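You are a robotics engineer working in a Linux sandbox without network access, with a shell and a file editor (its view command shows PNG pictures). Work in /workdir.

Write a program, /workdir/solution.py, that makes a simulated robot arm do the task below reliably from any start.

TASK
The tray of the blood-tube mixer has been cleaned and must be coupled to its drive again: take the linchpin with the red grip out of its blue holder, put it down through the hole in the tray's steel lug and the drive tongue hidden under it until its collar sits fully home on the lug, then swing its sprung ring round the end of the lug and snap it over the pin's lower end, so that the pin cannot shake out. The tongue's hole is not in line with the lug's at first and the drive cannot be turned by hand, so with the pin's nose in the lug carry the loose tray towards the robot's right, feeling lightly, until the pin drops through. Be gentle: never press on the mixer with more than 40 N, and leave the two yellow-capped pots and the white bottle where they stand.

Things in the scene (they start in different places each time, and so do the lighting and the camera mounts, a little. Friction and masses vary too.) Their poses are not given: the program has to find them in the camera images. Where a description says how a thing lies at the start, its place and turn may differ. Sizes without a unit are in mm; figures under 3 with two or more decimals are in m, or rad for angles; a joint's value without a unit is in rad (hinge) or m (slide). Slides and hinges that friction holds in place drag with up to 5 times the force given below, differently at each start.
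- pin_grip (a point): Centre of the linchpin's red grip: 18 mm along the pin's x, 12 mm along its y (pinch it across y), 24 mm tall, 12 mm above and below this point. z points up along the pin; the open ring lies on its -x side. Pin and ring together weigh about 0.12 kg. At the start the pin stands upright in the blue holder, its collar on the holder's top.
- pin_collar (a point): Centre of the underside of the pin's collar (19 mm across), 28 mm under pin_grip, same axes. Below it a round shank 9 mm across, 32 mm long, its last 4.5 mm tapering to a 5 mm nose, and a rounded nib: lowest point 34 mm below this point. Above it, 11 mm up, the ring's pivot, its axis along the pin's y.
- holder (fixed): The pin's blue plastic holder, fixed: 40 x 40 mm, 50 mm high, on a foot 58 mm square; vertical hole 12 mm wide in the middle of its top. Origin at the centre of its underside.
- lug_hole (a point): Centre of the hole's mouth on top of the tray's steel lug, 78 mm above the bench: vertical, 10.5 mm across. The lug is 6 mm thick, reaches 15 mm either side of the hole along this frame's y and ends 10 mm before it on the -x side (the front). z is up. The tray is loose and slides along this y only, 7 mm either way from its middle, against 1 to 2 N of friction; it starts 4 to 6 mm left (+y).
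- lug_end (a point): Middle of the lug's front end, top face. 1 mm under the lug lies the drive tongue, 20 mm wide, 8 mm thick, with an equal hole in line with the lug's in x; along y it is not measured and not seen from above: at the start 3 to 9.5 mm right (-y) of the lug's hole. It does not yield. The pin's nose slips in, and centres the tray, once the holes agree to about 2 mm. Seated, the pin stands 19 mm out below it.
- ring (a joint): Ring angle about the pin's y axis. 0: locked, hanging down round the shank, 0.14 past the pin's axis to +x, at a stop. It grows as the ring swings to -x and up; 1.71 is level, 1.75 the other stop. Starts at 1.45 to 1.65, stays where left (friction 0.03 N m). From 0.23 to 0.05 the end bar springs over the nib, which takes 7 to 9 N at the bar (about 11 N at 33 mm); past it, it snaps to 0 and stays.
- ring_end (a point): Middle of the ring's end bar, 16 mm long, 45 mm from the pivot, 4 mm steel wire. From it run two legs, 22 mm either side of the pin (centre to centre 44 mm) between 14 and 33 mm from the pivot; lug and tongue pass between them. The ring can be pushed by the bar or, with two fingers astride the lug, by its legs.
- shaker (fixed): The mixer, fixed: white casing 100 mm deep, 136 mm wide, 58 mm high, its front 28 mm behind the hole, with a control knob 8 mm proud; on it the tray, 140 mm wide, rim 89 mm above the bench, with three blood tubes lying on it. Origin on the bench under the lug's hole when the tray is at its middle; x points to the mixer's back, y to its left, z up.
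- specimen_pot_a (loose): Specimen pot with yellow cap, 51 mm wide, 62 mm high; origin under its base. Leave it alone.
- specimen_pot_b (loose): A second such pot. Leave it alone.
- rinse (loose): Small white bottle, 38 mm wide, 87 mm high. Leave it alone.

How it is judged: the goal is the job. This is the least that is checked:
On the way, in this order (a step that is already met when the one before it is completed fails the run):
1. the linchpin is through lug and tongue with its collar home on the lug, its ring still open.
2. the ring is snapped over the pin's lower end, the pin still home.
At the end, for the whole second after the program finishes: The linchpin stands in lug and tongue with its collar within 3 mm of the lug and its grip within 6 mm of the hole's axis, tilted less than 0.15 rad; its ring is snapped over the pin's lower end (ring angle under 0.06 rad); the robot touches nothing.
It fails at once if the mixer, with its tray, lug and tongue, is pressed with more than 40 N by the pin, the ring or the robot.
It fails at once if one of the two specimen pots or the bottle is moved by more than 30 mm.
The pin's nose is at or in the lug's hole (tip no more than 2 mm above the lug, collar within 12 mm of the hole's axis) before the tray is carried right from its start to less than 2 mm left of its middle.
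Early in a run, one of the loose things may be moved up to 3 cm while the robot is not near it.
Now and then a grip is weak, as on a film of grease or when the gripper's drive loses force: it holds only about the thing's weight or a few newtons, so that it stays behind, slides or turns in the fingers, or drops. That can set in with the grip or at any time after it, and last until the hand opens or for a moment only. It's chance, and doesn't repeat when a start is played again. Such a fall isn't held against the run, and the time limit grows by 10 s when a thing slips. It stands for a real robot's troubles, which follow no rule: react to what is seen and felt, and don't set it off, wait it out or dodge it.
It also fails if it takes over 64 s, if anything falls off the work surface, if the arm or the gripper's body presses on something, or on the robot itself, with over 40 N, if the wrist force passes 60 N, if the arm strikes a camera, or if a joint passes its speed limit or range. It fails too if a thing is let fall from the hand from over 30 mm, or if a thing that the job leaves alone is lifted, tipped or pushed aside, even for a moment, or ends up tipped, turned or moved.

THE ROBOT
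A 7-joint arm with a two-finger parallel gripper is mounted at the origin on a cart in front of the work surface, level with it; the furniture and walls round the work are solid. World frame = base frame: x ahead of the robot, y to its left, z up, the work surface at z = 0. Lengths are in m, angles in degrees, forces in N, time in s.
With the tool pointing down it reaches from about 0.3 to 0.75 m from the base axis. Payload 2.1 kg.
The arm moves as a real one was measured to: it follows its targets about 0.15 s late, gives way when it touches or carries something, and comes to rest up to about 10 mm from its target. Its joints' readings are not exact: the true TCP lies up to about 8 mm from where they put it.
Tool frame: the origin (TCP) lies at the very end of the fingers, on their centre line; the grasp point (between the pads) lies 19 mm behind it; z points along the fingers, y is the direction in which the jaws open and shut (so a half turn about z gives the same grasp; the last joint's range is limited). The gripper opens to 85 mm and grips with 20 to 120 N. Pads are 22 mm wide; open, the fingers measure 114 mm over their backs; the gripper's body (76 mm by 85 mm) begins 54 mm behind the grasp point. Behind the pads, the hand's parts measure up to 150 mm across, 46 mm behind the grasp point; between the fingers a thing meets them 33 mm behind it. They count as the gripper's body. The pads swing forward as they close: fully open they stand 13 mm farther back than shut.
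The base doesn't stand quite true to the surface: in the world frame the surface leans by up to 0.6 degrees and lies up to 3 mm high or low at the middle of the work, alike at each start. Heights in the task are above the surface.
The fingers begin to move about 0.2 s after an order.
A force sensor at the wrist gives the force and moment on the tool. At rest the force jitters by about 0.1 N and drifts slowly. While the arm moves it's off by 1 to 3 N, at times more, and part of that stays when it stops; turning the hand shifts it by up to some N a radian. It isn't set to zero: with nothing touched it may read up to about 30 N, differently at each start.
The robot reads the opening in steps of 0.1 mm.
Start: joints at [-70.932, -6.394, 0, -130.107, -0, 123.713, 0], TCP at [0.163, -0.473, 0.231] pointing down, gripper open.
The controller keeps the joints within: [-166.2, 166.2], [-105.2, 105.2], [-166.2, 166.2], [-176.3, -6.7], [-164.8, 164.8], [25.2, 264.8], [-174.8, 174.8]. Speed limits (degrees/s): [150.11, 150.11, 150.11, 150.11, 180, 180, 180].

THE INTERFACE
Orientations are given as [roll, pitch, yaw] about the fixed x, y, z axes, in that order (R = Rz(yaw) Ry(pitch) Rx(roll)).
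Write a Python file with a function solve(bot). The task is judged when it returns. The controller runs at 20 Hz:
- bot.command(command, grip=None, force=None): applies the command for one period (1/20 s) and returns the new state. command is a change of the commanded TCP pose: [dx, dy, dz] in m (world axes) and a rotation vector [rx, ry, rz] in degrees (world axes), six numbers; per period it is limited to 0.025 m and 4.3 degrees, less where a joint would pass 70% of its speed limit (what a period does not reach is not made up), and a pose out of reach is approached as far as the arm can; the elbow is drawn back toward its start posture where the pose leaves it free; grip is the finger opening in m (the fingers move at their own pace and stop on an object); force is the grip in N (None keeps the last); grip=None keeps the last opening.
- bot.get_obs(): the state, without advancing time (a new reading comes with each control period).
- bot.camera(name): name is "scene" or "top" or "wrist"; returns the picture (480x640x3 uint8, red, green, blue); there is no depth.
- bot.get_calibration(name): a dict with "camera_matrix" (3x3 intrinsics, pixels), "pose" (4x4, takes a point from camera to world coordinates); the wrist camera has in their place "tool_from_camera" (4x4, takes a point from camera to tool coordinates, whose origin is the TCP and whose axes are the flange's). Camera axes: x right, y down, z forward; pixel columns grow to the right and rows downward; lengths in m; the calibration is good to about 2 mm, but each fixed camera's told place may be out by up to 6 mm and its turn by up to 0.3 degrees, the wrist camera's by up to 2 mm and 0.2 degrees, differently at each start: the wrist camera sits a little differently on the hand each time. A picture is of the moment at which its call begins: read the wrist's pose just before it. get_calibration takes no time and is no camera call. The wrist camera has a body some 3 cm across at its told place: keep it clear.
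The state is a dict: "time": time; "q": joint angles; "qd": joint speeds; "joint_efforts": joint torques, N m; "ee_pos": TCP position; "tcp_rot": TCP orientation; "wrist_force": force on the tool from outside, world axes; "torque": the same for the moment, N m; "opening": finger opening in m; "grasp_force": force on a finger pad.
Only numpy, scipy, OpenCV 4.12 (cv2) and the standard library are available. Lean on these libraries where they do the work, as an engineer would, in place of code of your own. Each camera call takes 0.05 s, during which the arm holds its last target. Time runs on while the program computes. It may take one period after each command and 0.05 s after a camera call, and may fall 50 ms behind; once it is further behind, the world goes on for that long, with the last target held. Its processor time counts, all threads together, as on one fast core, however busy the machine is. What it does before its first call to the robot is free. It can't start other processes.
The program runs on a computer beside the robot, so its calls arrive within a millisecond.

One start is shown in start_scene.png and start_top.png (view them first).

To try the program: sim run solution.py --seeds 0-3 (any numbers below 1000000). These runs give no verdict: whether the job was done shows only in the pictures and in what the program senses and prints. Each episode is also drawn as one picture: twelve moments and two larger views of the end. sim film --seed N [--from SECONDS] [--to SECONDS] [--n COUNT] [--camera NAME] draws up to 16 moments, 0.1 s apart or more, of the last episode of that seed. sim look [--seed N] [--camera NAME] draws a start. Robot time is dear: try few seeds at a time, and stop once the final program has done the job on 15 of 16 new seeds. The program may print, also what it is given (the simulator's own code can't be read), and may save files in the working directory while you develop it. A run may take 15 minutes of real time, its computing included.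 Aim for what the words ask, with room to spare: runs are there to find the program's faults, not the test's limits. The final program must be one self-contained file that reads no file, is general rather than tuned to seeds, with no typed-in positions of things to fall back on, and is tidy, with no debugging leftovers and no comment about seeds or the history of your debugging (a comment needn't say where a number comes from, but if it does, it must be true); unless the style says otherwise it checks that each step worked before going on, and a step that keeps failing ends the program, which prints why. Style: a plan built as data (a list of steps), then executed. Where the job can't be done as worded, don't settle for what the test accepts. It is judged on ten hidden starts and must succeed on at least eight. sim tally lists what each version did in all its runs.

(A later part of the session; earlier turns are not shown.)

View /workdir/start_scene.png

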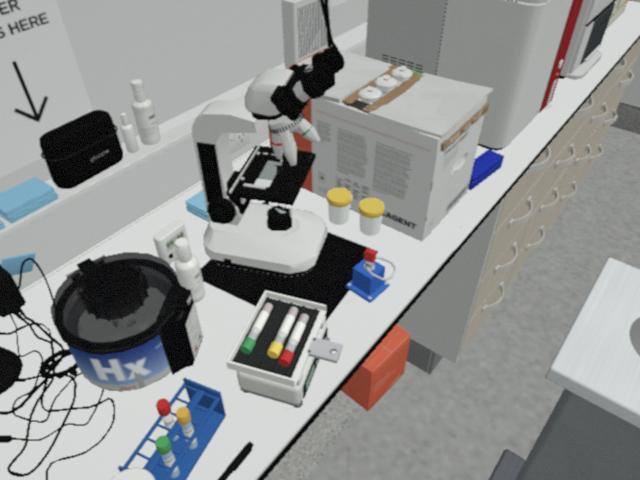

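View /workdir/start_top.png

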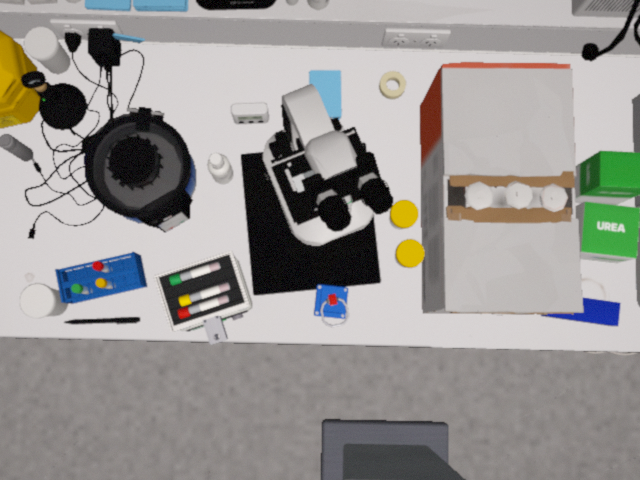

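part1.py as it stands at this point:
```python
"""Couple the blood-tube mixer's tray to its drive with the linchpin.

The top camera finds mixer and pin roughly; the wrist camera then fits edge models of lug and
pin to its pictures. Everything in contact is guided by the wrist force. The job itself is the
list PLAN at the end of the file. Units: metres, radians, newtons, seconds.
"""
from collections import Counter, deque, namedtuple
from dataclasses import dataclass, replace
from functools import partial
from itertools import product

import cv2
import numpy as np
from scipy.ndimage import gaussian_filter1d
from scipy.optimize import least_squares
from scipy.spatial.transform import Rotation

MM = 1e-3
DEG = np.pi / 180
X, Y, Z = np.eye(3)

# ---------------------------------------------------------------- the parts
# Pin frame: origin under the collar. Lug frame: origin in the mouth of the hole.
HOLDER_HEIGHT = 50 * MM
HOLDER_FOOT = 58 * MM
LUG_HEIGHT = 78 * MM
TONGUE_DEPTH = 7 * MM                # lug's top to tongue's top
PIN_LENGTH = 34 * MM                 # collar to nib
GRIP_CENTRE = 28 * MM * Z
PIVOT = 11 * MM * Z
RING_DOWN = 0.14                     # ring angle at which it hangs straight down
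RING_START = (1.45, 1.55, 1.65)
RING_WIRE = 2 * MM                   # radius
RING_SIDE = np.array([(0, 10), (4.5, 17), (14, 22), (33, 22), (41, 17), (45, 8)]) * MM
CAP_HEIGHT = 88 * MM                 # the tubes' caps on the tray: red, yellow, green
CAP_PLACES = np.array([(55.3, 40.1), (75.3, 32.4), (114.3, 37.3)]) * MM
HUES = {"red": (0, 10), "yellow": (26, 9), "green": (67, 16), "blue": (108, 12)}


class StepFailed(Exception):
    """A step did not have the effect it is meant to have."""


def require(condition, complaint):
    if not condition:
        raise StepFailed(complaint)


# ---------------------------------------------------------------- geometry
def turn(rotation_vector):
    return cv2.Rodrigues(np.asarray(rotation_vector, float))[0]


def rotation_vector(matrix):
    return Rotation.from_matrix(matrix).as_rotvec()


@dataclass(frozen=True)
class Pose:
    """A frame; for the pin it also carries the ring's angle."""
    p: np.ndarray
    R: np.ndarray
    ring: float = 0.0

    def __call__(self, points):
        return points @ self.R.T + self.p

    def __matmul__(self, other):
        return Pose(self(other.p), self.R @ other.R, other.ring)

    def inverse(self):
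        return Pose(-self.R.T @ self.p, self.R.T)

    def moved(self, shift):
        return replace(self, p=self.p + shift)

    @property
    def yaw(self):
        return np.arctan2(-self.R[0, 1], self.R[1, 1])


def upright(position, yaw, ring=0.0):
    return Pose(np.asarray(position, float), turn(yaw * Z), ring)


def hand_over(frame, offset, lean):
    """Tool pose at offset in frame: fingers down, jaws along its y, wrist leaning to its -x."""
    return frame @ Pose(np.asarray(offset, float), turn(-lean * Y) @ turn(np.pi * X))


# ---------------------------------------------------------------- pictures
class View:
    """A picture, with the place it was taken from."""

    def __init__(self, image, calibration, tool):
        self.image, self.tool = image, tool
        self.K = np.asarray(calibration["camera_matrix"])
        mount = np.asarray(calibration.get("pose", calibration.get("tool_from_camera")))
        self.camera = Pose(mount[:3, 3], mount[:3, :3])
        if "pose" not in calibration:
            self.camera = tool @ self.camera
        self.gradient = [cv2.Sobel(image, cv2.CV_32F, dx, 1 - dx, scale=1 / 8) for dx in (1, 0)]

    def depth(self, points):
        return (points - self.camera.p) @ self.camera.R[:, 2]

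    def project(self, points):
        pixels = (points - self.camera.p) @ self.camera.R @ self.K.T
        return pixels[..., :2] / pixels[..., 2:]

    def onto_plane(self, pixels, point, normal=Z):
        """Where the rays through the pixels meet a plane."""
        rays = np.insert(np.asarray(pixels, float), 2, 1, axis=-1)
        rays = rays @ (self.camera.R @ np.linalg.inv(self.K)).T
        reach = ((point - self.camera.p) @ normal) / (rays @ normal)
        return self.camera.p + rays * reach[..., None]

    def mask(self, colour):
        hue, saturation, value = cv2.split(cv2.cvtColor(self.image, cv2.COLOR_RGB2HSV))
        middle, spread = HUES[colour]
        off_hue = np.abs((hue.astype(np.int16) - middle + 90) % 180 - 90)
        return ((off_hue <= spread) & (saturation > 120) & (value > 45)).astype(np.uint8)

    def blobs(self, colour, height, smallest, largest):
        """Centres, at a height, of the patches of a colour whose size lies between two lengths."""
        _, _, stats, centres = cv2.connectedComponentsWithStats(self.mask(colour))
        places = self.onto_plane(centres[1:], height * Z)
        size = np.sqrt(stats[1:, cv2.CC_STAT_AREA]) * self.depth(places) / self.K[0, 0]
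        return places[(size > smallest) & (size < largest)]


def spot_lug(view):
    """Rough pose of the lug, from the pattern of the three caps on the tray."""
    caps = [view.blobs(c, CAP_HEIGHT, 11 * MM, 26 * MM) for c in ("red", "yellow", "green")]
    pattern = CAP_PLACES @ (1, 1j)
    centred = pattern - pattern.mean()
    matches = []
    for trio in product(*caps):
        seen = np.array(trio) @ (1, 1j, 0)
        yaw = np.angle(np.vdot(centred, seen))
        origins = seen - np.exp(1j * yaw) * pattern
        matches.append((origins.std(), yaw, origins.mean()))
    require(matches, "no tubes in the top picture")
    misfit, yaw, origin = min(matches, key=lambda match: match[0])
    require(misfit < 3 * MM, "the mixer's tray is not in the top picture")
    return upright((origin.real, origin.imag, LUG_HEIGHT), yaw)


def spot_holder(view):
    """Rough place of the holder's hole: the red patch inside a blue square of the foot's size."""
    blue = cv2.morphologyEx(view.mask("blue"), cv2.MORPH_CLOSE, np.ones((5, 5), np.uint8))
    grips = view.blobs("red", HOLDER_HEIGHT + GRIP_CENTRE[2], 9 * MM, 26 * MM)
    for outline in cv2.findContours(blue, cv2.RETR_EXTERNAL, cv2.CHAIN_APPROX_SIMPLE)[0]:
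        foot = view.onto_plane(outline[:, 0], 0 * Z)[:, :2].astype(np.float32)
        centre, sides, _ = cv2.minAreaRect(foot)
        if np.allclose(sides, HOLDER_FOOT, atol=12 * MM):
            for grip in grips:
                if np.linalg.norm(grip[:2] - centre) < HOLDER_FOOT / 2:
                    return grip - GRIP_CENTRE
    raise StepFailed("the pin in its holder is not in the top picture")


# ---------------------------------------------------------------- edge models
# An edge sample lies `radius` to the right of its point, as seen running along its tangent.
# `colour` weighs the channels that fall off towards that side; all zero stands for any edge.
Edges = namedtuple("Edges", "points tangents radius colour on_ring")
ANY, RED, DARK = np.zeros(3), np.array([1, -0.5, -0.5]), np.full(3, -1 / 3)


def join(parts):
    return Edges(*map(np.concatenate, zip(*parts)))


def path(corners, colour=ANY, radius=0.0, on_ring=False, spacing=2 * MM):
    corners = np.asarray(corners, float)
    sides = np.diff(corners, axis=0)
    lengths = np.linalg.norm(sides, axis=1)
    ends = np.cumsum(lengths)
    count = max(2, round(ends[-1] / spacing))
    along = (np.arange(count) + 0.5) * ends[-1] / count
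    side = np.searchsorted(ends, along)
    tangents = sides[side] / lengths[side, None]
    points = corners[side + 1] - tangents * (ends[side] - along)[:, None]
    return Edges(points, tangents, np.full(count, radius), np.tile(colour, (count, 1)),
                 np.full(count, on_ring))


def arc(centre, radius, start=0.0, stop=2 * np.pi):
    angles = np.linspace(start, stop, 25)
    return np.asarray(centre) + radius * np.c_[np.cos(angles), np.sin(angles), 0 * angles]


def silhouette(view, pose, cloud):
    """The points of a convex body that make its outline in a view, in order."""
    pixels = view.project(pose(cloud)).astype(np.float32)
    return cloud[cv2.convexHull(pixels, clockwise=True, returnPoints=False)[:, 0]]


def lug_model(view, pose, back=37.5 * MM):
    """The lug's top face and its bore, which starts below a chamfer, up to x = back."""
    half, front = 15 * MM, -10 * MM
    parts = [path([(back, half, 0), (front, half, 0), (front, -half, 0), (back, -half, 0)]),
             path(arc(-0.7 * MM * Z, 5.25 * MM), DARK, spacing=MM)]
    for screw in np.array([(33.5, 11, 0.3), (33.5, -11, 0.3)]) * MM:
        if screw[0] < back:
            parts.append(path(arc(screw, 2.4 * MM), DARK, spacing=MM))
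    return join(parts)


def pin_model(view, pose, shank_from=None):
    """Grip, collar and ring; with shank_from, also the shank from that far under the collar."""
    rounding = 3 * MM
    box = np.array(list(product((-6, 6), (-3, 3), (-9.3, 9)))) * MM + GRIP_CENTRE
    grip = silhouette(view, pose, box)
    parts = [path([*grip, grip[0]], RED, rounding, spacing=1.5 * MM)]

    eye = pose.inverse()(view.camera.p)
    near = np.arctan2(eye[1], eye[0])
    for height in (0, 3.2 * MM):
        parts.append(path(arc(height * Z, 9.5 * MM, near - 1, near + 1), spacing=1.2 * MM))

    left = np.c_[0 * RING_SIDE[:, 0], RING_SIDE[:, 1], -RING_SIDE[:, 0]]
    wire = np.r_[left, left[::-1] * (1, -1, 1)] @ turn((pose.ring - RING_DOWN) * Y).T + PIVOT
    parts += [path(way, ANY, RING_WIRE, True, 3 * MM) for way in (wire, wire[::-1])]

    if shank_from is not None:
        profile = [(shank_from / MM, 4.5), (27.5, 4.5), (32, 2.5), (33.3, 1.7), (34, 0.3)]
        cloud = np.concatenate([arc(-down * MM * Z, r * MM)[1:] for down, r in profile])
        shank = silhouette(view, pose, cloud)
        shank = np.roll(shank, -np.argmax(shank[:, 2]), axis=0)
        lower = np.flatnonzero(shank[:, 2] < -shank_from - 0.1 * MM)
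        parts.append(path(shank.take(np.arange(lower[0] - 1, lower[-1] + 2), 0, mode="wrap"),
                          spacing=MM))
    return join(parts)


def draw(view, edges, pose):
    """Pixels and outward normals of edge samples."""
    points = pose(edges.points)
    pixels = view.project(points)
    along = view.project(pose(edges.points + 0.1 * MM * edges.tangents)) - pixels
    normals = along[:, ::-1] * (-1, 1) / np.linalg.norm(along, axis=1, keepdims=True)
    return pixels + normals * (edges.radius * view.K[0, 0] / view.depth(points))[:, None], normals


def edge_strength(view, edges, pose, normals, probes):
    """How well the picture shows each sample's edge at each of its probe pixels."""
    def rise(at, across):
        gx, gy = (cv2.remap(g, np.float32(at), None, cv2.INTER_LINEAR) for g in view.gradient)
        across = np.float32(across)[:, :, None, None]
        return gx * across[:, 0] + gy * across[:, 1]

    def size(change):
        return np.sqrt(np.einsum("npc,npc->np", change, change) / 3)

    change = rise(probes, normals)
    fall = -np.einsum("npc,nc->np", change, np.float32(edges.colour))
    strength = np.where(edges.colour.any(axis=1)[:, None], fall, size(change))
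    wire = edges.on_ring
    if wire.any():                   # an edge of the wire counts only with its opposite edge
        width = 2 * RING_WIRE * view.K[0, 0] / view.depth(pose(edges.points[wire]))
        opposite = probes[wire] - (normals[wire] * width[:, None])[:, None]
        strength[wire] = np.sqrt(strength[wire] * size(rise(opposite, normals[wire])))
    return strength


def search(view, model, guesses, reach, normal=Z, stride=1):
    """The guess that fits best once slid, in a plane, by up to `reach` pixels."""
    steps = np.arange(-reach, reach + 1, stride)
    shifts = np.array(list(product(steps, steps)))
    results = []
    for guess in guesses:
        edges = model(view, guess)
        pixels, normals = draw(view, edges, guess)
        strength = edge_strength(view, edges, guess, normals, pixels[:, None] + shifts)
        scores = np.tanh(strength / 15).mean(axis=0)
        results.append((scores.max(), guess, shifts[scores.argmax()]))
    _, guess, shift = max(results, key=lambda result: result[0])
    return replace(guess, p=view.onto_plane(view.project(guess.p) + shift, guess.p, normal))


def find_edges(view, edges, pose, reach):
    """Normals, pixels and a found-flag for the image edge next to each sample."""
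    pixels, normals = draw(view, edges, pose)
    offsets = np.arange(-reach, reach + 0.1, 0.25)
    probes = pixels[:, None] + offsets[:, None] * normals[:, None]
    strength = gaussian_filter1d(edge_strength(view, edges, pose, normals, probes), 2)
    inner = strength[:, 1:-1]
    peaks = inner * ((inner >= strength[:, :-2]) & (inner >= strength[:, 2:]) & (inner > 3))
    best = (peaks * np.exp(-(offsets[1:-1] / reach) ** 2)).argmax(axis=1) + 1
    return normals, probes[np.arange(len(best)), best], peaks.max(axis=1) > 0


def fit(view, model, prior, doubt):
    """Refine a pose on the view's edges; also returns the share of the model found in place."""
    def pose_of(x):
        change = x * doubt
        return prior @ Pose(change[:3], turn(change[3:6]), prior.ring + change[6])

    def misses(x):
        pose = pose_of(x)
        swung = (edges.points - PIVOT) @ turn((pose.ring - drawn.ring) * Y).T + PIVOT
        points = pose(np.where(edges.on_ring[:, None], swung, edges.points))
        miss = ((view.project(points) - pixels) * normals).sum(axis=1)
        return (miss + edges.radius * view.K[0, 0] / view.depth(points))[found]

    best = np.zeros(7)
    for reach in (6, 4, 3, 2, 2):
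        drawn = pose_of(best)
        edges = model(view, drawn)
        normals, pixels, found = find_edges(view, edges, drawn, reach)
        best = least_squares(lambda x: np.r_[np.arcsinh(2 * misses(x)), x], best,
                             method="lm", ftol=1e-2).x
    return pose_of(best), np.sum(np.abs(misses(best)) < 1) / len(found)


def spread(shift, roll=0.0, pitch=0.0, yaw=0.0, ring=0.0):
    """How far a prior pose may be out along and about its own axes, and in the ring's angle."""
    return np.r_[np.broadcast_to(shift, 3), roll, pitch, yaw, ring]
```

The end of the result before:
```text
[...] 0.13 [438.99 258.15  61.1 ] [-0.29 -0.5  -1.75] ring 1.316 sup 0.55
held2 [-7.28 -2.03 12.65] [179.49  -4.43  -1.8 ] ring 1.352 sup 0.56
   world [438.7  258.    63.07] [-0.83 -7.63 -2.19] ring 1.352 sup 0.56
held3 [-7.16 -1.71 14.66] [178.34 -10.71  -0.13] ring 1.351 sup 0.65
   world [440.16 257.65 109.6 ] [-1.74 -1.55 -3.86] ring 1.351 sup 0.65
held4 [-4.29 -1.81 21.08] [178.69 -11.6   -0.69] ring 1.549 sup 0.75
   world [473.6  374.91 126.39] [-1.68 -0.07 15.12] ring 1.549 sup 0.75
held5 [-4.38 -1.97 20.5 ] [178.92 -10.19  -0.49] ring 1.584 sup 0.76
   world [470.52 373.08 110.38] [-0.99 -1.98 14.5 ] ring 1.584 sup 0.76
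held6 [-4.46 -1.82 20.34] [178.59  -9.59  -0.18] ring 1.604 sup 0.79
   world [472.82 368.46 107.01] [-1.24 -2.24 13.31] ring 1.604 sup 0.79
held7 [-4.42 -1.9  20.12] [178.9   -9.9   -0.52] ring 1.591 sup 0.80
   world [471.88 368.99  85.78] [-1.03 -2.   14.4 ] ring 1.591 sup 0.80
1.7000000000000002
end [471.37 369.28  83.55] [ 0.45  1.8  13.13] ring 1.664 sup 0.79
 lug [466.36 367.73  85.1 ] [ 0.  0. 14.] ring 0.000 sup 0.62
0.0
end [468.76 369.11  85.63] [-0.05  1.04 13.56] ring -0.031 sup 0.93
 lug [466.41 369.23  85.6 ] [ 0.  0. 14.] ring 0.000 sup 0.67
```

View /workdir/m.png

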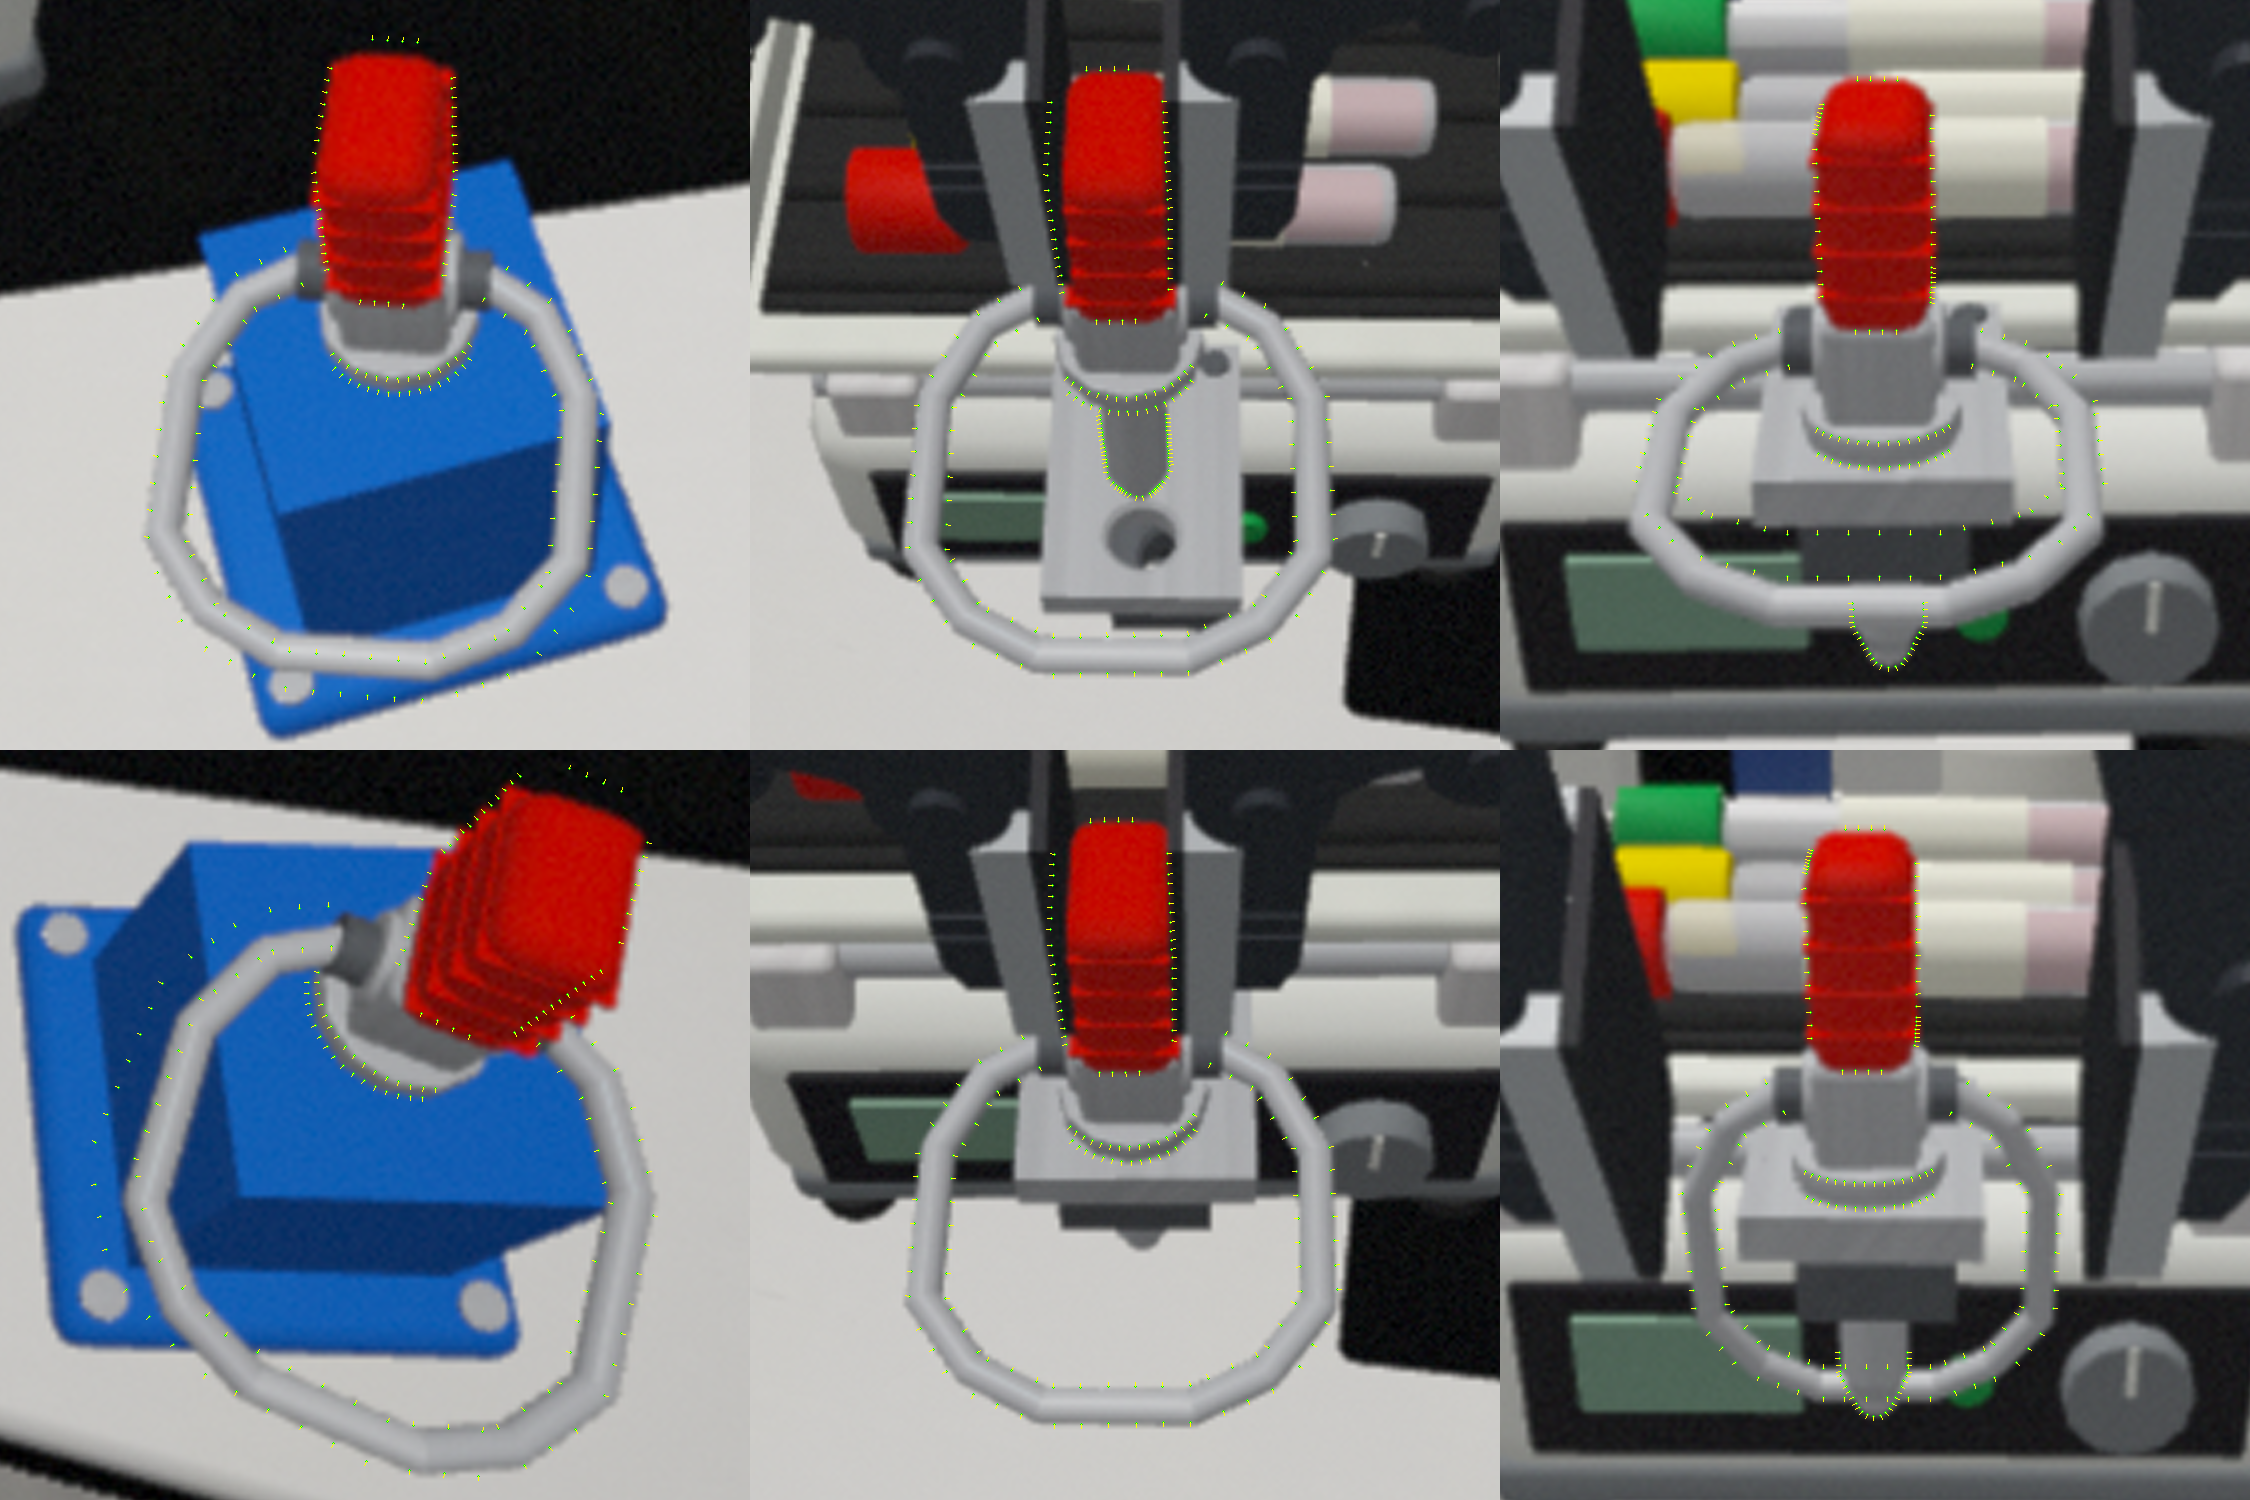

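```bash
cd /workdir; python3 - <<'E'
s=open('part1.py').read()
a=s.index('def search'); b=s.index('def find_edges')
s=s[:a]+'''def scores(view, model, pose, shifts):
    """How well the model matches the picture when its drawing is moved by each pixel shift."""
    edges = model(view, pose)
    pixels, normals = draw(view, edges, pose)
    strength = edge_strength(view, edges, pose, normals, pixels[:, None] + shifts)
    return np.tanh(strength / 25).mean(axis=0)


'''+s[b:]
a=s.index('def spread')
s=s[:a]+'''def locate(view, model, guesses, doubt, reach, tries=1):
    """Slide each guess by up to `reach` pixels, refine the best few and return the best pose."""
    steps = np.arange(-reach, reach + 1, 1.5)
    shifts = np.array(list(product(steps, steps)))
    ranked = []
    for guess in guesses:
        match = scores(view, model, guess, shifts)
        place = view.onto_plane(view.project(guess.p) + shifts[match.argmax()], guess.p)
        ranked.append((match.max(), replace(guess, p=place)))
    ranked.sort(key=lambda entry: -entry[0])
    fits = [fit(view, model, guess, doubt) for _, guess in ranked[:tries]]
    pose, share = max(fits, key=lambda result: scores(view, model, result[0], np.zeros((1, 2)))[0])
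    require(share > MIN_SHARE, f"only {share:.0%} of the outline is seen where it should be")
    return pose


'''+s[a:]
s=s.replace('''HUES =''','''MIN_SHARE = 0.55                     # of a model's edges that a good fit finds in the picture
HUES =''')
s=s.replace('''def pin_model(view, pose, shank_from=None):
    """Grip, collar and ring; with shank_from, also the shank from that far under the collar."""
    rounding = 3 * MM
    box = np.array(list(product((-6, 6), (-3, 3), (-9.3, 9)))) * MM + GRIP_CENTRE
    grip = silhouette(view, pose, box)
''','''def pin_model(view, pose, shank_from=None, width=12 * MM):
    """Grip, collar and ring; with shank_from, also the shank from that far under the collar.

    width: of the grip as it is seen; the pads hide a little of it.
    """
    rounding = 3 * MM
    core = [(end * x * MM, side * (width / 2 - rounding), z * MM)
            for end, side, (x, z) in product((-1, 1), (-1, 1), ((6, -9.3), (4.8, 9)))]
    grip = silhouette(view, pose, core + GRIP_CENTRE)
''')
s=s.replace("(0, 3.2 * MM):","(0, 3.6 * MM):").replace("RING_WIRE, True, 3 * MM)","RING_WIRE, True, 2.5 * MM)")
open('part1.py','w').write(s)
E
cat > part2.py <<'E'


# ---------------------------------------------------------------- the arm
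PERIOD = 0.05
EVERY_AXIS, LEVEL_AXES, NO_AXIS = np.eye(3), np.diag([1.0, 1, 0]), np.zeros((3, 3))
GIVE = 0.1 * MM                      # per newton and period, on axes that yield to force
GRIP_FORCE = 80


class Arm:
    """Follows goals for the tool, trimming away the arm's lag from friction as it goes."""

    def __init__(self, bot):
        self.bot = bot
        self.readings = deque(maxlen=4)
        self.zero = np.zeros(3)
        self.read(bot.get_obs())
        self.goal = self.sent = self.pose
        self.recent = deque([self.goal] * 5, maxlen=5)
        self.trim, self.turn_trim = np.zeros(3), np.zeros(3)

    def read(self, state):
        attitude = Rotation.from_euler("xyz", state["tcp_rot"], degrees=True).as_matrix()
        self.pose = Pose(np.asarray(state["ee_pos"]), attitude)
        self.opening, self.squeeze = state["opening"], state["grasp_force"]
        self.readings.append(np.asarray(state["wrist_force"]))

    @property
    def force(self):
        return self.readings[-1] - self.zero

    def tare(self):
        self.zero = np.mean(self.readings, axis=0)

    def look(self, camera="wrist"):
        self.read(self.bot.get_obs())
        return View(self.bot.camera(camera), self.bot.get_calibration(camera), self.pose)

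    def tick(self, goal, servo=EVERY_AXIS, grip=None):
        """One period towards a goal; position errors are corrected only on the servo axes."""
        due = self.recent[1]                                    # the arm follows this much later
        error = servo @ np.clip(due.p - self.pose.p, -3 * MM, 3 * MM)
        if np.linalg.norm(goal.p - self.recent[0].p) < 8 * MM:
            self.trim += 0.15 * error
            self.turn_trim += 0.08 * np.clip(rotation_vector(due.R @ self.pose.R.T), -DEG, DEG)
        else:                                                   # fast moves outrun the trim
            self.trim *= 0.9
            self.turn_trim *= 0.9
        order = Pose(goal.p + self.trim + 0.3 * error, turn(self.turn_trim) @ goal.R)
        change = np.r_[order.p - self.sent.p, rotation_vector(order.R @ self.sent.R.T) / DEG]
        self.read(self.bot.command(change, grip=grip, force=GRIP_FORCE))
        self.goal, self.sent = goal, order
        self.recent.append(goal)

    def nudge(self, shift, servo):
        self.tick(self.goal.moved(shift), servo)

    def rebase(self):
        """After contact: take the place the tool has got to as the goal, without a jump."""
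        self.goal = replace(self.goal, p=self.pose.p)
        self.trim = self.sent.p - self.pose.p
        self.recent.extend([self.goal] * 5)

    def move(self, goal, speed=0.15, via=None):
        """A smooth move, straight or bent towards a via point."""
        start = self.goal
        via = (start.p + goal.p) / 2 if via is None else via
        length = np.linalg.norm(via - start.p) + np.linalg.norm(goal.p - via)
        twist = rotation_vector(goal.R @ start.R.T)
        duration = max(length / speed, np.linalg.norm(twist) / (30 * DEG), 0.4)
        for phase in np.linspace(0, np.pi, int(duration / PERIOD) + 1)[1:]:
            s = (1 - np.cos(phase)) / 2
            place = (1 - s) ** 2 * start.p + 2 * s * (1 - s) * via + s ** 2 * goal.p
            self.tick(Pose(place, turn(s * twist) @ start.R))

    def settle(self, tolerance, patience=1.5):
        for _ in ticks(patience):
            before = self.pose.p
            self.tick(self.goal)
            still = np.linalg.norm(self.pose.p - before) < 0.5 * MM
            if still and np.linalg.norm(self.goal.p - self.pose.p) < tolerance:
                return

    def set_fingers(self, opening, servo=EVERY_AXIS):
        """Order an opening and wait until the fingers have stopped."""
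        for tick in ticks(1.5):
            before = self.opening
            self.tick(self.goal, servo, opening)
            if tick * PERIOD > 0.3 and abs(self.opening - before) < 0.3 * MM:
                return

    def lower(self, goal, beyond, speed, touch):
        """Go straight down through a goal, entering it only when in line; True on contact."""
        for _ in ticks(8):
            height = self.goal.p[2] - goal.p[2]
            if self.force[2] > touch or height <= -beyond:
                break
            aside = np.linalg.norm((self.pose.p - goal.p)[:2])
            in_line = height < 0 or aside < 0.9 * MM + 0.2 * height
            self.tick(goal.moved((height - in_line * speed * PERIOD) * Z))
        return self.force[2] > touch


def ticks(seconds):
    return range(round(seconds / PERIOD))


# ---------------------------------------------------------------- the steps
CARRY_LEAN = 12 * DEG                # keeps the wrist off tall things and the pin's nose in view
RING_LEAN = 25 * DEG                 # the fingertips' front corners lead when pushing the ring
GRASP = np.array([2, 0, 21]) * MM    # the TCP in the pin's frame: clear of the ring's pivot
ASTRIDE = 37 * MM                    # opening that clears the lug and meets the ring's legs
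WIDE = 56 * MM                       # opening that clears the ring
PAD_CORNER = 11 * MM * X             # the fingertips' front corners in the tool frame
PUSH_RADIUS = 29 * MM                # from the ring's pivot to where its legs are pushed
HOVER = 14 * MM                      # nose above the lug while aiming
LIGHT, FIRM = 3.0, 8.0               # forces for feeling and for pushing home
IN_TONGUE = TONGUE_DEPTH + 4.5 * MM  # a nose this deep has found the tongue's hole
SWEEP = 13 * MM                      # the tray cannot travel further than this


class Job:
    """The arm and what is known so far, in the world as the arm's joint readings place it."""

    def __init__(self, bot):
        self.arm = Arm(bot)
        self.lug = None              # pose of the lug
        self.holder = None           # mouth of the holder's hole
        self.pin = None              # pose of the pin where it was last seen standing
        self.held = None             # pose of the pin in the tool frame
        self.side_error = 0.0        # how far off the fingers' middle the camera sees a held pin

    @property
    def carried(self):
        return self.arm.pose @ self.held

    @property
    def nose_depth(self):
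        return self.lug.p[2] - self.carried(-PIN_LENGTH * Z)[2]

    def hand_for(self, frame, nose_height):
        """Tool pose that holds the pin upright with its nose above a frame's origin."""
        return frame.moved((PIN_LENGTH + nose_height) * Z) @ self.held.inverse()

    def hand_at_ring(self, angle):
        """Tool pose whose fingertip corners touch the ring's legs at a ring angle."""
        corner = PIVOT + turn((angle - RING_DOWN) * Y) @ (-RING_WIRE, 0, -PUSH_RADIUS)
        hand = hand_over(upright(self.pin.p, self.lug.yaw), corner, RING_LEAN)
        return hand.moved(-hand.R @ (PAD_CORNER + self.side_error * Y))

    def see_held(self, shank_from=None):
        """Measure the pin in the fingers; returns the view and how far the pin has shifted."""
        require(self.arm.opening > 8 * MM, "the fingers are empty")
        view = self.arm.look()
        model = partial(pin_model, shank_from=shank_from, width=self.arm.opening)
        before = view.tool @ self.held
        guesses = [before.moved(before.R[:, 2] * slide * MM) for slide in (-12, -8, -4, 0, 4)]
        pin = locate(view, model, guesses, spread(2 * MM, 0, DEG, 0, 0.05), reach=6, tries=2)
        self.held = view.tool.inverse() @ pin
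        return view, np.linalg.norm(pin.p - before.p)


def survey(job):
    view = job.arm.look("top")
    job.lug, job.holder = spot_lug(view), spot_holder(view)


def reach_out(job):
    """Swing round in front of the bench to a place above the lug."""
    arm = job.arm
    goal = hand_over(job.lug, (-5 * MM, 0, 55 * MM), CARRY_LEAN)
    arm.tick(arm.goal, grip=WIDE)
    arm.move(goal, speed=0.27, via=np.array([goal.p[0] - 0.02, -0.03, goal.p[2] + 0.2]))


def find_lug(job):
    job.arm.settle(8 * MM)
    rough = job.lug
    guesses = [rough.moved(rise * MM * Z) for rise in (-6, 6)]
    doubt = spread(8 * MM, yaw=3 * DEG)
    job.lug = locate(job.arm.look(), lug_model, guesses, doubt, reach=36, tries=2)
    job.holder = job.holder + job.lug.p - rough.p


def find_pin(job):
    """Find the pin's turn from above the holder, then measure it from close by, in line."""
    arm = job.arm
    arm.move(hand_over(upright(job.holder, job.lug.yaw / 2), 85 * MM * Z, CARRY_LEAN))
    arm.settle(8 * MM)
    view = arm.look()
    grips = view.blobs("red", (job.holder + GRIP_CENTRE)[2], 10 * MM, 32 * MM) - GRIP_CENTRE
    near = [grip for grip in grips if np.linalg.norm(grip - job.holder) < 25 * MM]
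    require(near, "no red grip in the holder")
    guesses = [upright(near[0], yaw * DEG, ring)
               for yaw, ring in product(range(-60, 76, 5), RING_START)]
    pin = locate(view, pin_model, guesses, spread(3 * MM, yaw=4 * DEG, ring=0.1), reach=3, tries=4)

    arm.tick(arm.goal, grip=ASTRIDE)
    arm.move(hand_over(pin, GRASP + 27 * MM * Z, CARRY_LEAN))
    arm.settle(5 * MM)
    doubt = spread(2 * MM, yaw=2 * DEG, ring=0.05)
    job.pin = locate(arm.look(), pin_model, [pin], doubt, reach=6)
    job.holder = job.pin.p


def grasp(job):
    arm = job.arm
    hand = hand_over(job.pin, GRASP, CARRY_LEAN)
    arm.tare()
    require(not arm.lower(hand, 0, 25 * MM, FIRM), "the fingers hit something on the way down")
    arm.settle(1.5 * MM)
    arm.set_fingers(0, NO_AXIS)
    arm.rebase()
    require(arm.squeeze > GRIP_FORCE / 2, "the grip is weak")
    seen = arm.pose.inverse() @ job.pin
    job.held = Pose(seen.p, hand.R.T @ job.pin.R, seen.ring)     # the pads square the pin
    job.see_held()
    job.side_error = job.held.p[1]


def lift(job):
    """Draw the pin out, checking that it follows while the holder still guides it."""
    arm = job.arm
    arm.move(arm.goal.moved(14 * MM * Z), speed=0.04)
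    arm.settle(6 * MM)
    _, shift = job.see_held()
    require(shift < 2.5 * MM, "the pin slides in the fingers")


def carry(job):
    arm = job.arm
    above = job.hand_for(job.lug, HOVER + 12 * MM)
    arm.move(replace(arm.goal, p=np.r_[arm.goal.p[:2], above.p[2]]), speed=0.1)
    arm.move(job.hand_for(job.lug, HOVER), via=above.p + 10 * MM * Z)


def aim(job):
    """Measure the pin's nose and the lug's hole in one picture."""
    job.arm.settle(5 * MM)
    view, _ = job.see_held(shank_from=14 * MM)
    doubt = spread((2 * MM, 2 * MM, 0.5 * MM))
    job.lug = locate(view, partial(lug_model, back=10 * MM), [job.lug], doubt, reach=9)


def enter_lug(job):
    arm = job.arm
    arm.tare()
    arm.lower(job.hand_for(job.lug, 2 * MM), IN_TONGUE + 5 * MM, 12 * MM, LIGHT)
    job.see_held()
    require(job.nose_depth > 4 * MM, "the nose has landed beside the lug's hole")


def slide_tray(job, end):
    """Carry the tray towards y = end, pressing lightly; True once the hand sinks."""
    arm, axes = job.arm, job.lug.R
    for _ in ticks(7):
        if job.nose_depth > IN_TONGUE:
            return True
        force = arm.force @ axes
        to_go = end - job.lug.inverse()(job.carried.p)[1]
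        if abs(to_go) < 0.5 * MM or -force[1] * np.sign(to_go) > FIRM:
            break
        pace = np.sign(to_go) * 4 * MM * PERIOD * np.clip(force[2] / (LIGHT - 1), 0, 1)
        sink = np.clip(1.5 * GIVE * (force[2] - LIGHT - 0.5), -0.6 * MM, 0.6 * MM)
        arm.nudge(axes @ (GIVE * force[0], pace, sink), np.outer(axes[:, 1], axes[:, 1]))
    return False


def feel_for_tongue(job):
    """Carry the tray to the right, and back if need be, until the nose drops."""
    dropped = slide_tray(job, -SWEEP) or slide_tray(job, 0.0)
    require(dropped, "the nose does not drop into the tongue's hole")
    job.see_held()
    require(job.nose_depth > IN_TONGUE - 1.5 * MM, "the pin slid in the fingers, it did not drop")


def push_home(job):
    arm = job.arm
    pressed = 0
    for _ in ticks(6):
        near = job.nose_depth > PIN_LENGTH - 5 * MM
        step = GIVE * (arm.force - (FIRM + 2) * Z)
        arm.nudge(np.clip(step, -(0.5 if near else 1) * MM, MM), NO_AXIS)
        pressed = pressed + 1 if arm.force[2] > FIRM - 2 else 0
        if pressed > (3 if near else 25):
            break
    job.see_held()
    gap = PIN_LENGTH - job.nose_depth
    require(pressed and gap < 2 * MM, f"the collar stops {gap / MM:.1f} mm above the lug")
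    job.pin = job.carried
    job.lug = replace(job.lug, p=job.pin.p)


def let_go(job):
    arm = job.arm
    arm.rebase()
    arm.trim[2] = max(arm.trim[2], 0)                           # take off the downward preload
    arm.set_fingers(ASTRIDE, LEVEL_AXES)


def see_seated_pin(job):
    """From above the ring: measure the pin in the lug and the angle of its ring."""
    arm = job.arm
    arm.move(job.hand_at_ring(2.4), speed=0.06)
    arm.settle(3 * MM)
    seated = upright(job.pin.p, job.lug.yaw)
    guesses = [replace(seated, ring=ring) for ring in np.arange(0, 1.76, 0.06)]
    doubt = spread(1.5 * MM, DEG, 1.5 * DEG, 3 * DEG, 0.1)
    model = partial(pin_model, shank_from=24 * MM)
    pin = locate(arm.look(), model, guesses, doubt, reach=6, tries=3)
    require(abs(pin.p[2] - job.lug.p[2]) < 4 * MM, "the pin is not home on the lug")
    job.pin = pin


def swing_ring(job):
    """Push the ring's legs round, fingers astride the lug, until the bar is near the nib."""
    arm = job.arm
    if abs(arm.opening - ASTRIDE) > MM:
        arm.set_fingers(ASTRIDE)
    arm.tare()
    side = job.lug.R[:, 1]
    for angle in np.arange(2.4, 0.45, -PERIOD):
        touching = np.linalg.norm(arm.force) > LIGHT
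        arm.trim += touching * GIVE * side * (arm.force @ side)
        arm.tick(job.hand_at_ring(angle), EVERY_AXIS - touching * np.outer(side, side))
        require(np.linalg.norm(arm.force) < 16, "the ring does not swing freely")


def snap_ring(job):
    """Push on, slightly downwards, until the ring stands against its stop."""
    arm, axes = job.arm, job.lug.R
    locked = job.hand_at_ring(0.0)
    for _ in ticks(5):
        force = arm.force @ axes
        to_go = (locked.p - arm.pose.p) @ axes[:, 0]
        if to_go < -6 * MM or -force[0] > (13 if to_go < MM else 20):
            return
        arm.nudge(axes @ (0.6 * MM, GIVE * force[1], -0.03 * MM), EVERY_AXIS - LEVEL_AXES)


def withdraw(job):
    """Ease off the ring, spread the fingers and back out from beside the lug."""
    arm, axes = job.arm, job.lug.R
    start = arm.pose.p
    for _ in ticks(2):
        if (start - arm.pose.p) @ axes[:, 0] > 3 * MM:
            break
        arm.nudge(axes @ (-1.3 * MM, GIVE * (arm.force @ axes)[1], 0), NO_AXIS)
    arm.rebase()
    arm.set_fingers(WIDE)
    arm.move(arm.goal.moved(-22 * MM * axes[:, 0]), speed=0.04)


def check_locked(job):
    see_seated_pin(job)
    require(job.pin.ring < 0.1, f"the ring stands at {job.pin.ring:.2f} rad, it has not snapped")


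# ---------------------------------------------------------------- remedies
def leave_pin(job):
    """Open the hand, so that the pin drops back in its hole, and rise clear of it."""
    let_go(job)
    job.arm.move(job.arm.goal.moved(30 * MM * Z))


def back_to_hover(job):
    job.arm.rebase()
    job.arm.move(job.hand_for(job.lug, HOVER), speed=0.04)


# ---------------------------------------------------------------- the plan
# If a step fails, its remedy is carried out and the plan resumes at the given step (or repeats it).
Step = namedtuple("Step", "action remedy resume", defaults=(None, None))
MAX_TRIES = 4

PLAN = [
    Step(survey),
    Step(reach_out),
    Step(find_lug),
    Step(find_pin),
    Step(grasp, remedy=leave_pin, resume=find_pin),
    Step(lift, remedy=leave_pin, resume=find_pin),
    Step(carry),
    Step(aim),
    Step(enter_lug, remedy=back_to_hover, resume=aim),
    Step(feel_for_tongue),
    Step(push_home, resume=feel_for_tongue),
    Step(let_go),
    Step(see_seated_pin),
    Step(swing_ring, remedy=withdraw, resume=see_seated_pin),
    Step(snap_ring),
    Step(withdraw),
    Step(check_locked, resume=see_seated_pin),
]


def solve(bot):
    job = Job(bot)
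    actions = [step.action for step in PLAN]
    failures = Counter()
    index = 0
    while index < len(PLAN):
        step = PLAN[index]
        try:
            step.action(job)
            index += 1
        except StepFailed as failure:
            failures[step] += 1
            print(f"{step.action.__name__}: {failure}")
            if failures[step] == MAX_TRIES:
                print(f"Giving up: {step.action.__name__} has failed {MAX_TRIES} times.")
                return
            if step.remedy:
                step.remedy(job)
            index = actions.index(step.resume or step.action)
    print("The pin is home and its ring is locked.")
E
cat > hook.py <<'E'


# ---- dev recording
import pickle, os, time as _t
np.set_printoptions(precision=1,suppress=True,linewidth=200)
_solve=solve; _rec={'log':[],'pics':[],'fits':[],'tag':''}
class _Bot:
    def __init__(s,b): s.b=b; s.get_obs=b.get_obs; s.get_calibration=b.get_calibration
    def command(s,*a,**k):
        o=s.b.command(*a,**k); j=_rec['job']; _rec['log'].append((_rec['tag'],o,j.arm.goal.p,j.arm.sent.p,j.arm.zero)); return o
    def camera(s,n):
        o=s.b.get_obs(); im=s.b.camera(n); _rec['pics'].append((_rec['tag'],o,im,s.b.get_calibration(n))); return im
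_J=Job
def Job(bot):
    _rec['job']=_J(bot); return _rec['job']
_locate=locate
def locate(view,model,*a,**k):
    p=_locate(view,model,*a,**k); e=model(view,p); px,n=draw(view,e,p)
    _rec['fits'].append((len(_rec['pics'])-1,px,p.p,p.R,p.ring)); return p
def _wrap(f):
    def g(job):
        _rec['tag']=f.__name__; n=len(_rec['log'])
        try: f(job)
        finally:
            L=_rec['log'][n:]; s='  %-16s t=%.1f'%(f.__name__,job.arm.bot.get_obs()['time'])
            if L and job.lug is not None: s+=' Fmax %.1f F %s'%(max(np.linalg.norm(l[1]['wrist_force']-l[4]) for l in L),job.arm.force@job.lug.R)
            if f.__name__ in('grasp','lift','aim','enter_lug','feel_for_tongue','push_home') and job.held is not None:
                s+=' held %s p%.1f o%.1f sq%.0f'%(job.held.p*1e3,Rotation.from_matrix(job.held.R).as_euler('xyz',degrees=True)[1],job.arm.opening*1e3,job.arm.squeeze)
                if f.__name__ not in('grasp','lift'): s+=' nose %s'%(job.lug.inverse()(job.carried(-PIN_LENGTH*Z))*1e3)
            if f.__name__ in('find_lug','aim'): s+=' lug %s %.1f'%(job.lug.p*1e3,job.lug.yaw/DEG)
            if f.__name__ in('find_pin','see_seated_pin','check_locked','let_go') and job.pin is not None: s+=' pin %s %.1f ring %.2f'%(job.pin.p*1e3,job.pin.yaw/DEG,job.pin.ring)
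            if f.__name__=='snap_ring': s+=' togo %s'%((job.hand_at_ring(0).p-job.arm.pose.p)@job.lug.R*1e3)
            print(s)
    g.__name__=f.__name__; return g
_w={}
def _W(f): return f and _w.setdefault(f,_wrap(f))
PLAN=[type(s)(*[_W(x) if callable(x) else x for x in s]) for s in PLAN]
def solve(bot):
    try: _solve(_Bot(bot))
    finally:
        j=_rec.pop('job'); _rec['axes']=j.lug.R; _rec['org']=j.lug.p
        n='runs/%d_%03d_%03d.pkl'%(_t.time()%1e5,j.lug.p[0]*1e3,j.lug.p[1]*1e3); pickle.dump(_rec,open(n,'wb')); print(n)
E
cat > view.py <<'E'
import pickle,sys,cv2,numpy as np
r=pickle.load(open(sys.argv[1],'rb'));ims=[]
for i,(tag,o,im,c) in enumerate(r['pics']):
    if 'pose' in c: continue
    S=2;c0=np.array([225,165]);im=cv2.warpAffine(im[:,:,::-1].copy(),np.array([[S,0,-c0[0]*S],[0,S,-c0[1]*S]],float),(400,480),flags=cv2.INTER_CUBIC)
    for f in r['fits']:
        if f[0]==i:
            for p in f[1]:
                x,y=np.round((p-c0)*S).astype(int)
                if 0<=x<400 and 0<=y<480: im[y:y+1,x:x+2]=(0,255,0)
    im=im[::-1,::-1].copy();cv2.putText(im,'%s %.1f'%(tag,o['time']),(5,20),0,.6,(0,160,255),2);ims.append(im)
ims+=[ims[0]*0]*(-len(ims)%4)
cv2.imwrite('m.png',np.vstack([np.hstack(ims[i:i+4]) for i in range(0,len(ims),4)]))
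np.set_printoptions(precision=1,suppress=True,linewidth=200);F=r['axes']
for t,o,g,c,z in r['log'][::2]:
    if t in sys.argv[2:]: print(t,'%.2f'%o['time'],(o['ee_pos']-r['org'])@F*1000,(g-o['ee_pos'])@F*1000,(c-o['ee_pos'])@F*1000,(o['wrist_force']-z)@F,'%.1f %.0f'%(o['opening']*1000,o['grasp_force']))
E
mkdir -p runs; cat part1.py part2.py > solution.py; cat solution.py hook.py > dev.py; sim run dev.py --seeds 1-2
```

```text
seed 1: ran (29.59 s, 0.69 s of it while the program computed)
  peaks (forces smoothed over 0.04 s; joint_speed as a share of its limit): {'wrist_N': 14.28, 'joint_speed': 0.48}
  printed:
      survey           t=0.1
      reach_out        t=3.8 Fmax 8.9 F [-0.5 -4.6 -3.3]
      find_lug         t=4.4 Fmax 6.0 F [-1.7 -4.8 -3. ] lug [444.  393.6  84.2] 30.3
      find_pin         t=7.2 Fmax 7.2 F [-1.5 -5.1 -2.7] pin [487.3 231.1  57.7] -8.0 ring 1.44
      grasp            t=9.1 Fmax 1.3 F [-0.7 -0.1 -1. ] held [-7.6  0.4 18.8] p-11.0 o9.8 sq80
      lift             t=10.0 Fmax 4.9 F [-3.1  1.1 -2.1] held [-7.7  0.4 18.7] p-10.7 o9.8 sq80
      carry            t=12.0 Fmax 4.8 F [ 0.6 -0.2 -1.5]
      aim              t=12.5 Fmax 1.8 F [-0.2  0.5 -1.2] held [-7.5  0.3 19.2] p-11.2 o9.8 sq80 nose [-2.2 -2.9 13.7] lug [444.  393.6  85. ] 30.3
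      enter_lug        t=14.7 Fmax 3.4 F [-0.6  0.1  3.3] held [-7.6  0.3 19. ] p-11.0 o9.8 sq81 nose [ 0.7  0.2 -8.3]
      feel_for_tongue  t=16.6 Fmax 6.5 F [1.2 0.9 0.3] held [-7.4  0.3 19. ] p-10.7 o9.8 sq80 nose [ -0.5  -5.9 -11.5]
      push_home        t=18.6 Fmax 8.3 F [-1.8 -0.1  8.1] held [-7.5  0.3 18.8] p-10.6 o9.8 sq81 nose [  0.5   0.  -34. ]
      let_go           t=19.2 Fmax 8.9 F [-0.1 -0.   1.2] pin [447.  389.6  85.8] 30.5 ring 1.48
      see_seated_pin   t=20.4 Fmax 2.3 F [-0.4  0.4  1.5] pin [445.2 390.3  85.2] 30.7 ring 1.49
      swing_ring       t=22.3 Fmax 3.6 F [-3.   0.  -0.1]
      snap_ring        t=24.8 Fmax 13.4 F [-13.3  -0.3   0.7] togo [-2.4 -0.  -0.8]
      withdraw         t=26.9 Fmax 14.3 F [-0.3  0.3  0.7]
      check_locked     t=28.3 Fmax 1.0 F [ 0.4 -0.3  0.1] pin [444.6 390.5  84.9] 29.8 ring -0.01
    The pin is home and its ring is locked.
    runs/20340_446_389.pkl
seed 2: ran (30.13 s, 0.53 s of it while the program computed)
  peaks (forces smoothed over 0.04 s; joint_speed as a share of its limit): {'wrist_N': 13.94, 'joint_speed': 0.65}
  printed:
      survey           t=0.1
      reach_out        t=3.6 Fmax 12.7 F [ -1.   -2.1 -10.7]
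      find_lug         t=4.3 Fmax 10.8 F [ -1.2  -1.9 -10.3] lug [426.6 372.6  83.2] 15.1
      find_pin         t=7.1 Fmax 12.4 F [ -1.1  -1.9 -10.4] pin [440.1 163.9  56.5] -0.2 ring 1.47
      grasp            t=9.1 Fmax 2.1 F [-0.  -0.  -0.1] held [-6.3 -1.2 20. ] p-11.2 o9.8 sq80
      lift             t=10.0 Fmax 4.4 F [-2.7 -0.7 -2.3] held [-6.5 -1.1 19.9] p-11.3 o9.8 sq80
      carry            t=12.2 Fmax 4.8 F [ 0.2  0.1 -1.5]
      aim              t=12.5 Fmax 1.5 F [-0.  -0.1 -1.2] held [-6.2 -1.  20.4] p-11.5 o9.8 sq80 nose [ 0.3  0.3 13.5] lug [426.7 372.9  83.9] 15.1
      enter_lug        t=15.6 Fmax 3.3 F [-0.9 -0.2  3.2] held [-6.2 -1.2 20.4] p-11.0 o9.8 sq80 nose [ 0.8  0.2 -8.6]
      feel_for_tongue  t=16.9 Fmax 7.2 F [-0.5  1.5  0.8] held [-6.2 -1.3 20.3] p-10.8 o9.8 sq80 nose [  0.4  -6.8 -11.5]
      push_home        t=19.2 Fmax 7.5 F [-1.3 -0.6  7.4] held [-6.1 -1.2 20. ] p-10.5 o9.8 sq81 nose [  0.6   0.1 -34. ]
      let_go           t=19.7 Fmax 7.9 F [-0.2  0.2  1.3] pin [427.4 367.6  84.6] 15.0 ring 1.50
      see_seated_pin   t=20.8 Fmax 2.5 F [-0.   0.4  0.8] pin [426.1 367.9  84.5] 14.6 ring 1.50
      swing_ring       t=22.8 Fmax 3.8 F [-3.8 -0.2 -0.4]
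      snap_ring        t=25.3 Fmax 13.5 F [-13.4  -0.6   0.6] togo [-1.9  0.1 -1. ]
      withdraw         t=27.5 Fmax 14.4 F [-0.3 -0.3 -0.3]
      check_locked     t=28.8 Fmax 1.1 F [ 0.2 -0.2  0.1] pin [426.4 368.   84.3] 15.1 ring -0.02
    The pin is home and its ring is locked.
    runs/20343_427_367.pkl
seed 1 drawn, picture: /workdir/pics/film_17_1.png
seed 2 drawn, picture: /workdir/pics/film_17_2.png
2 run
```

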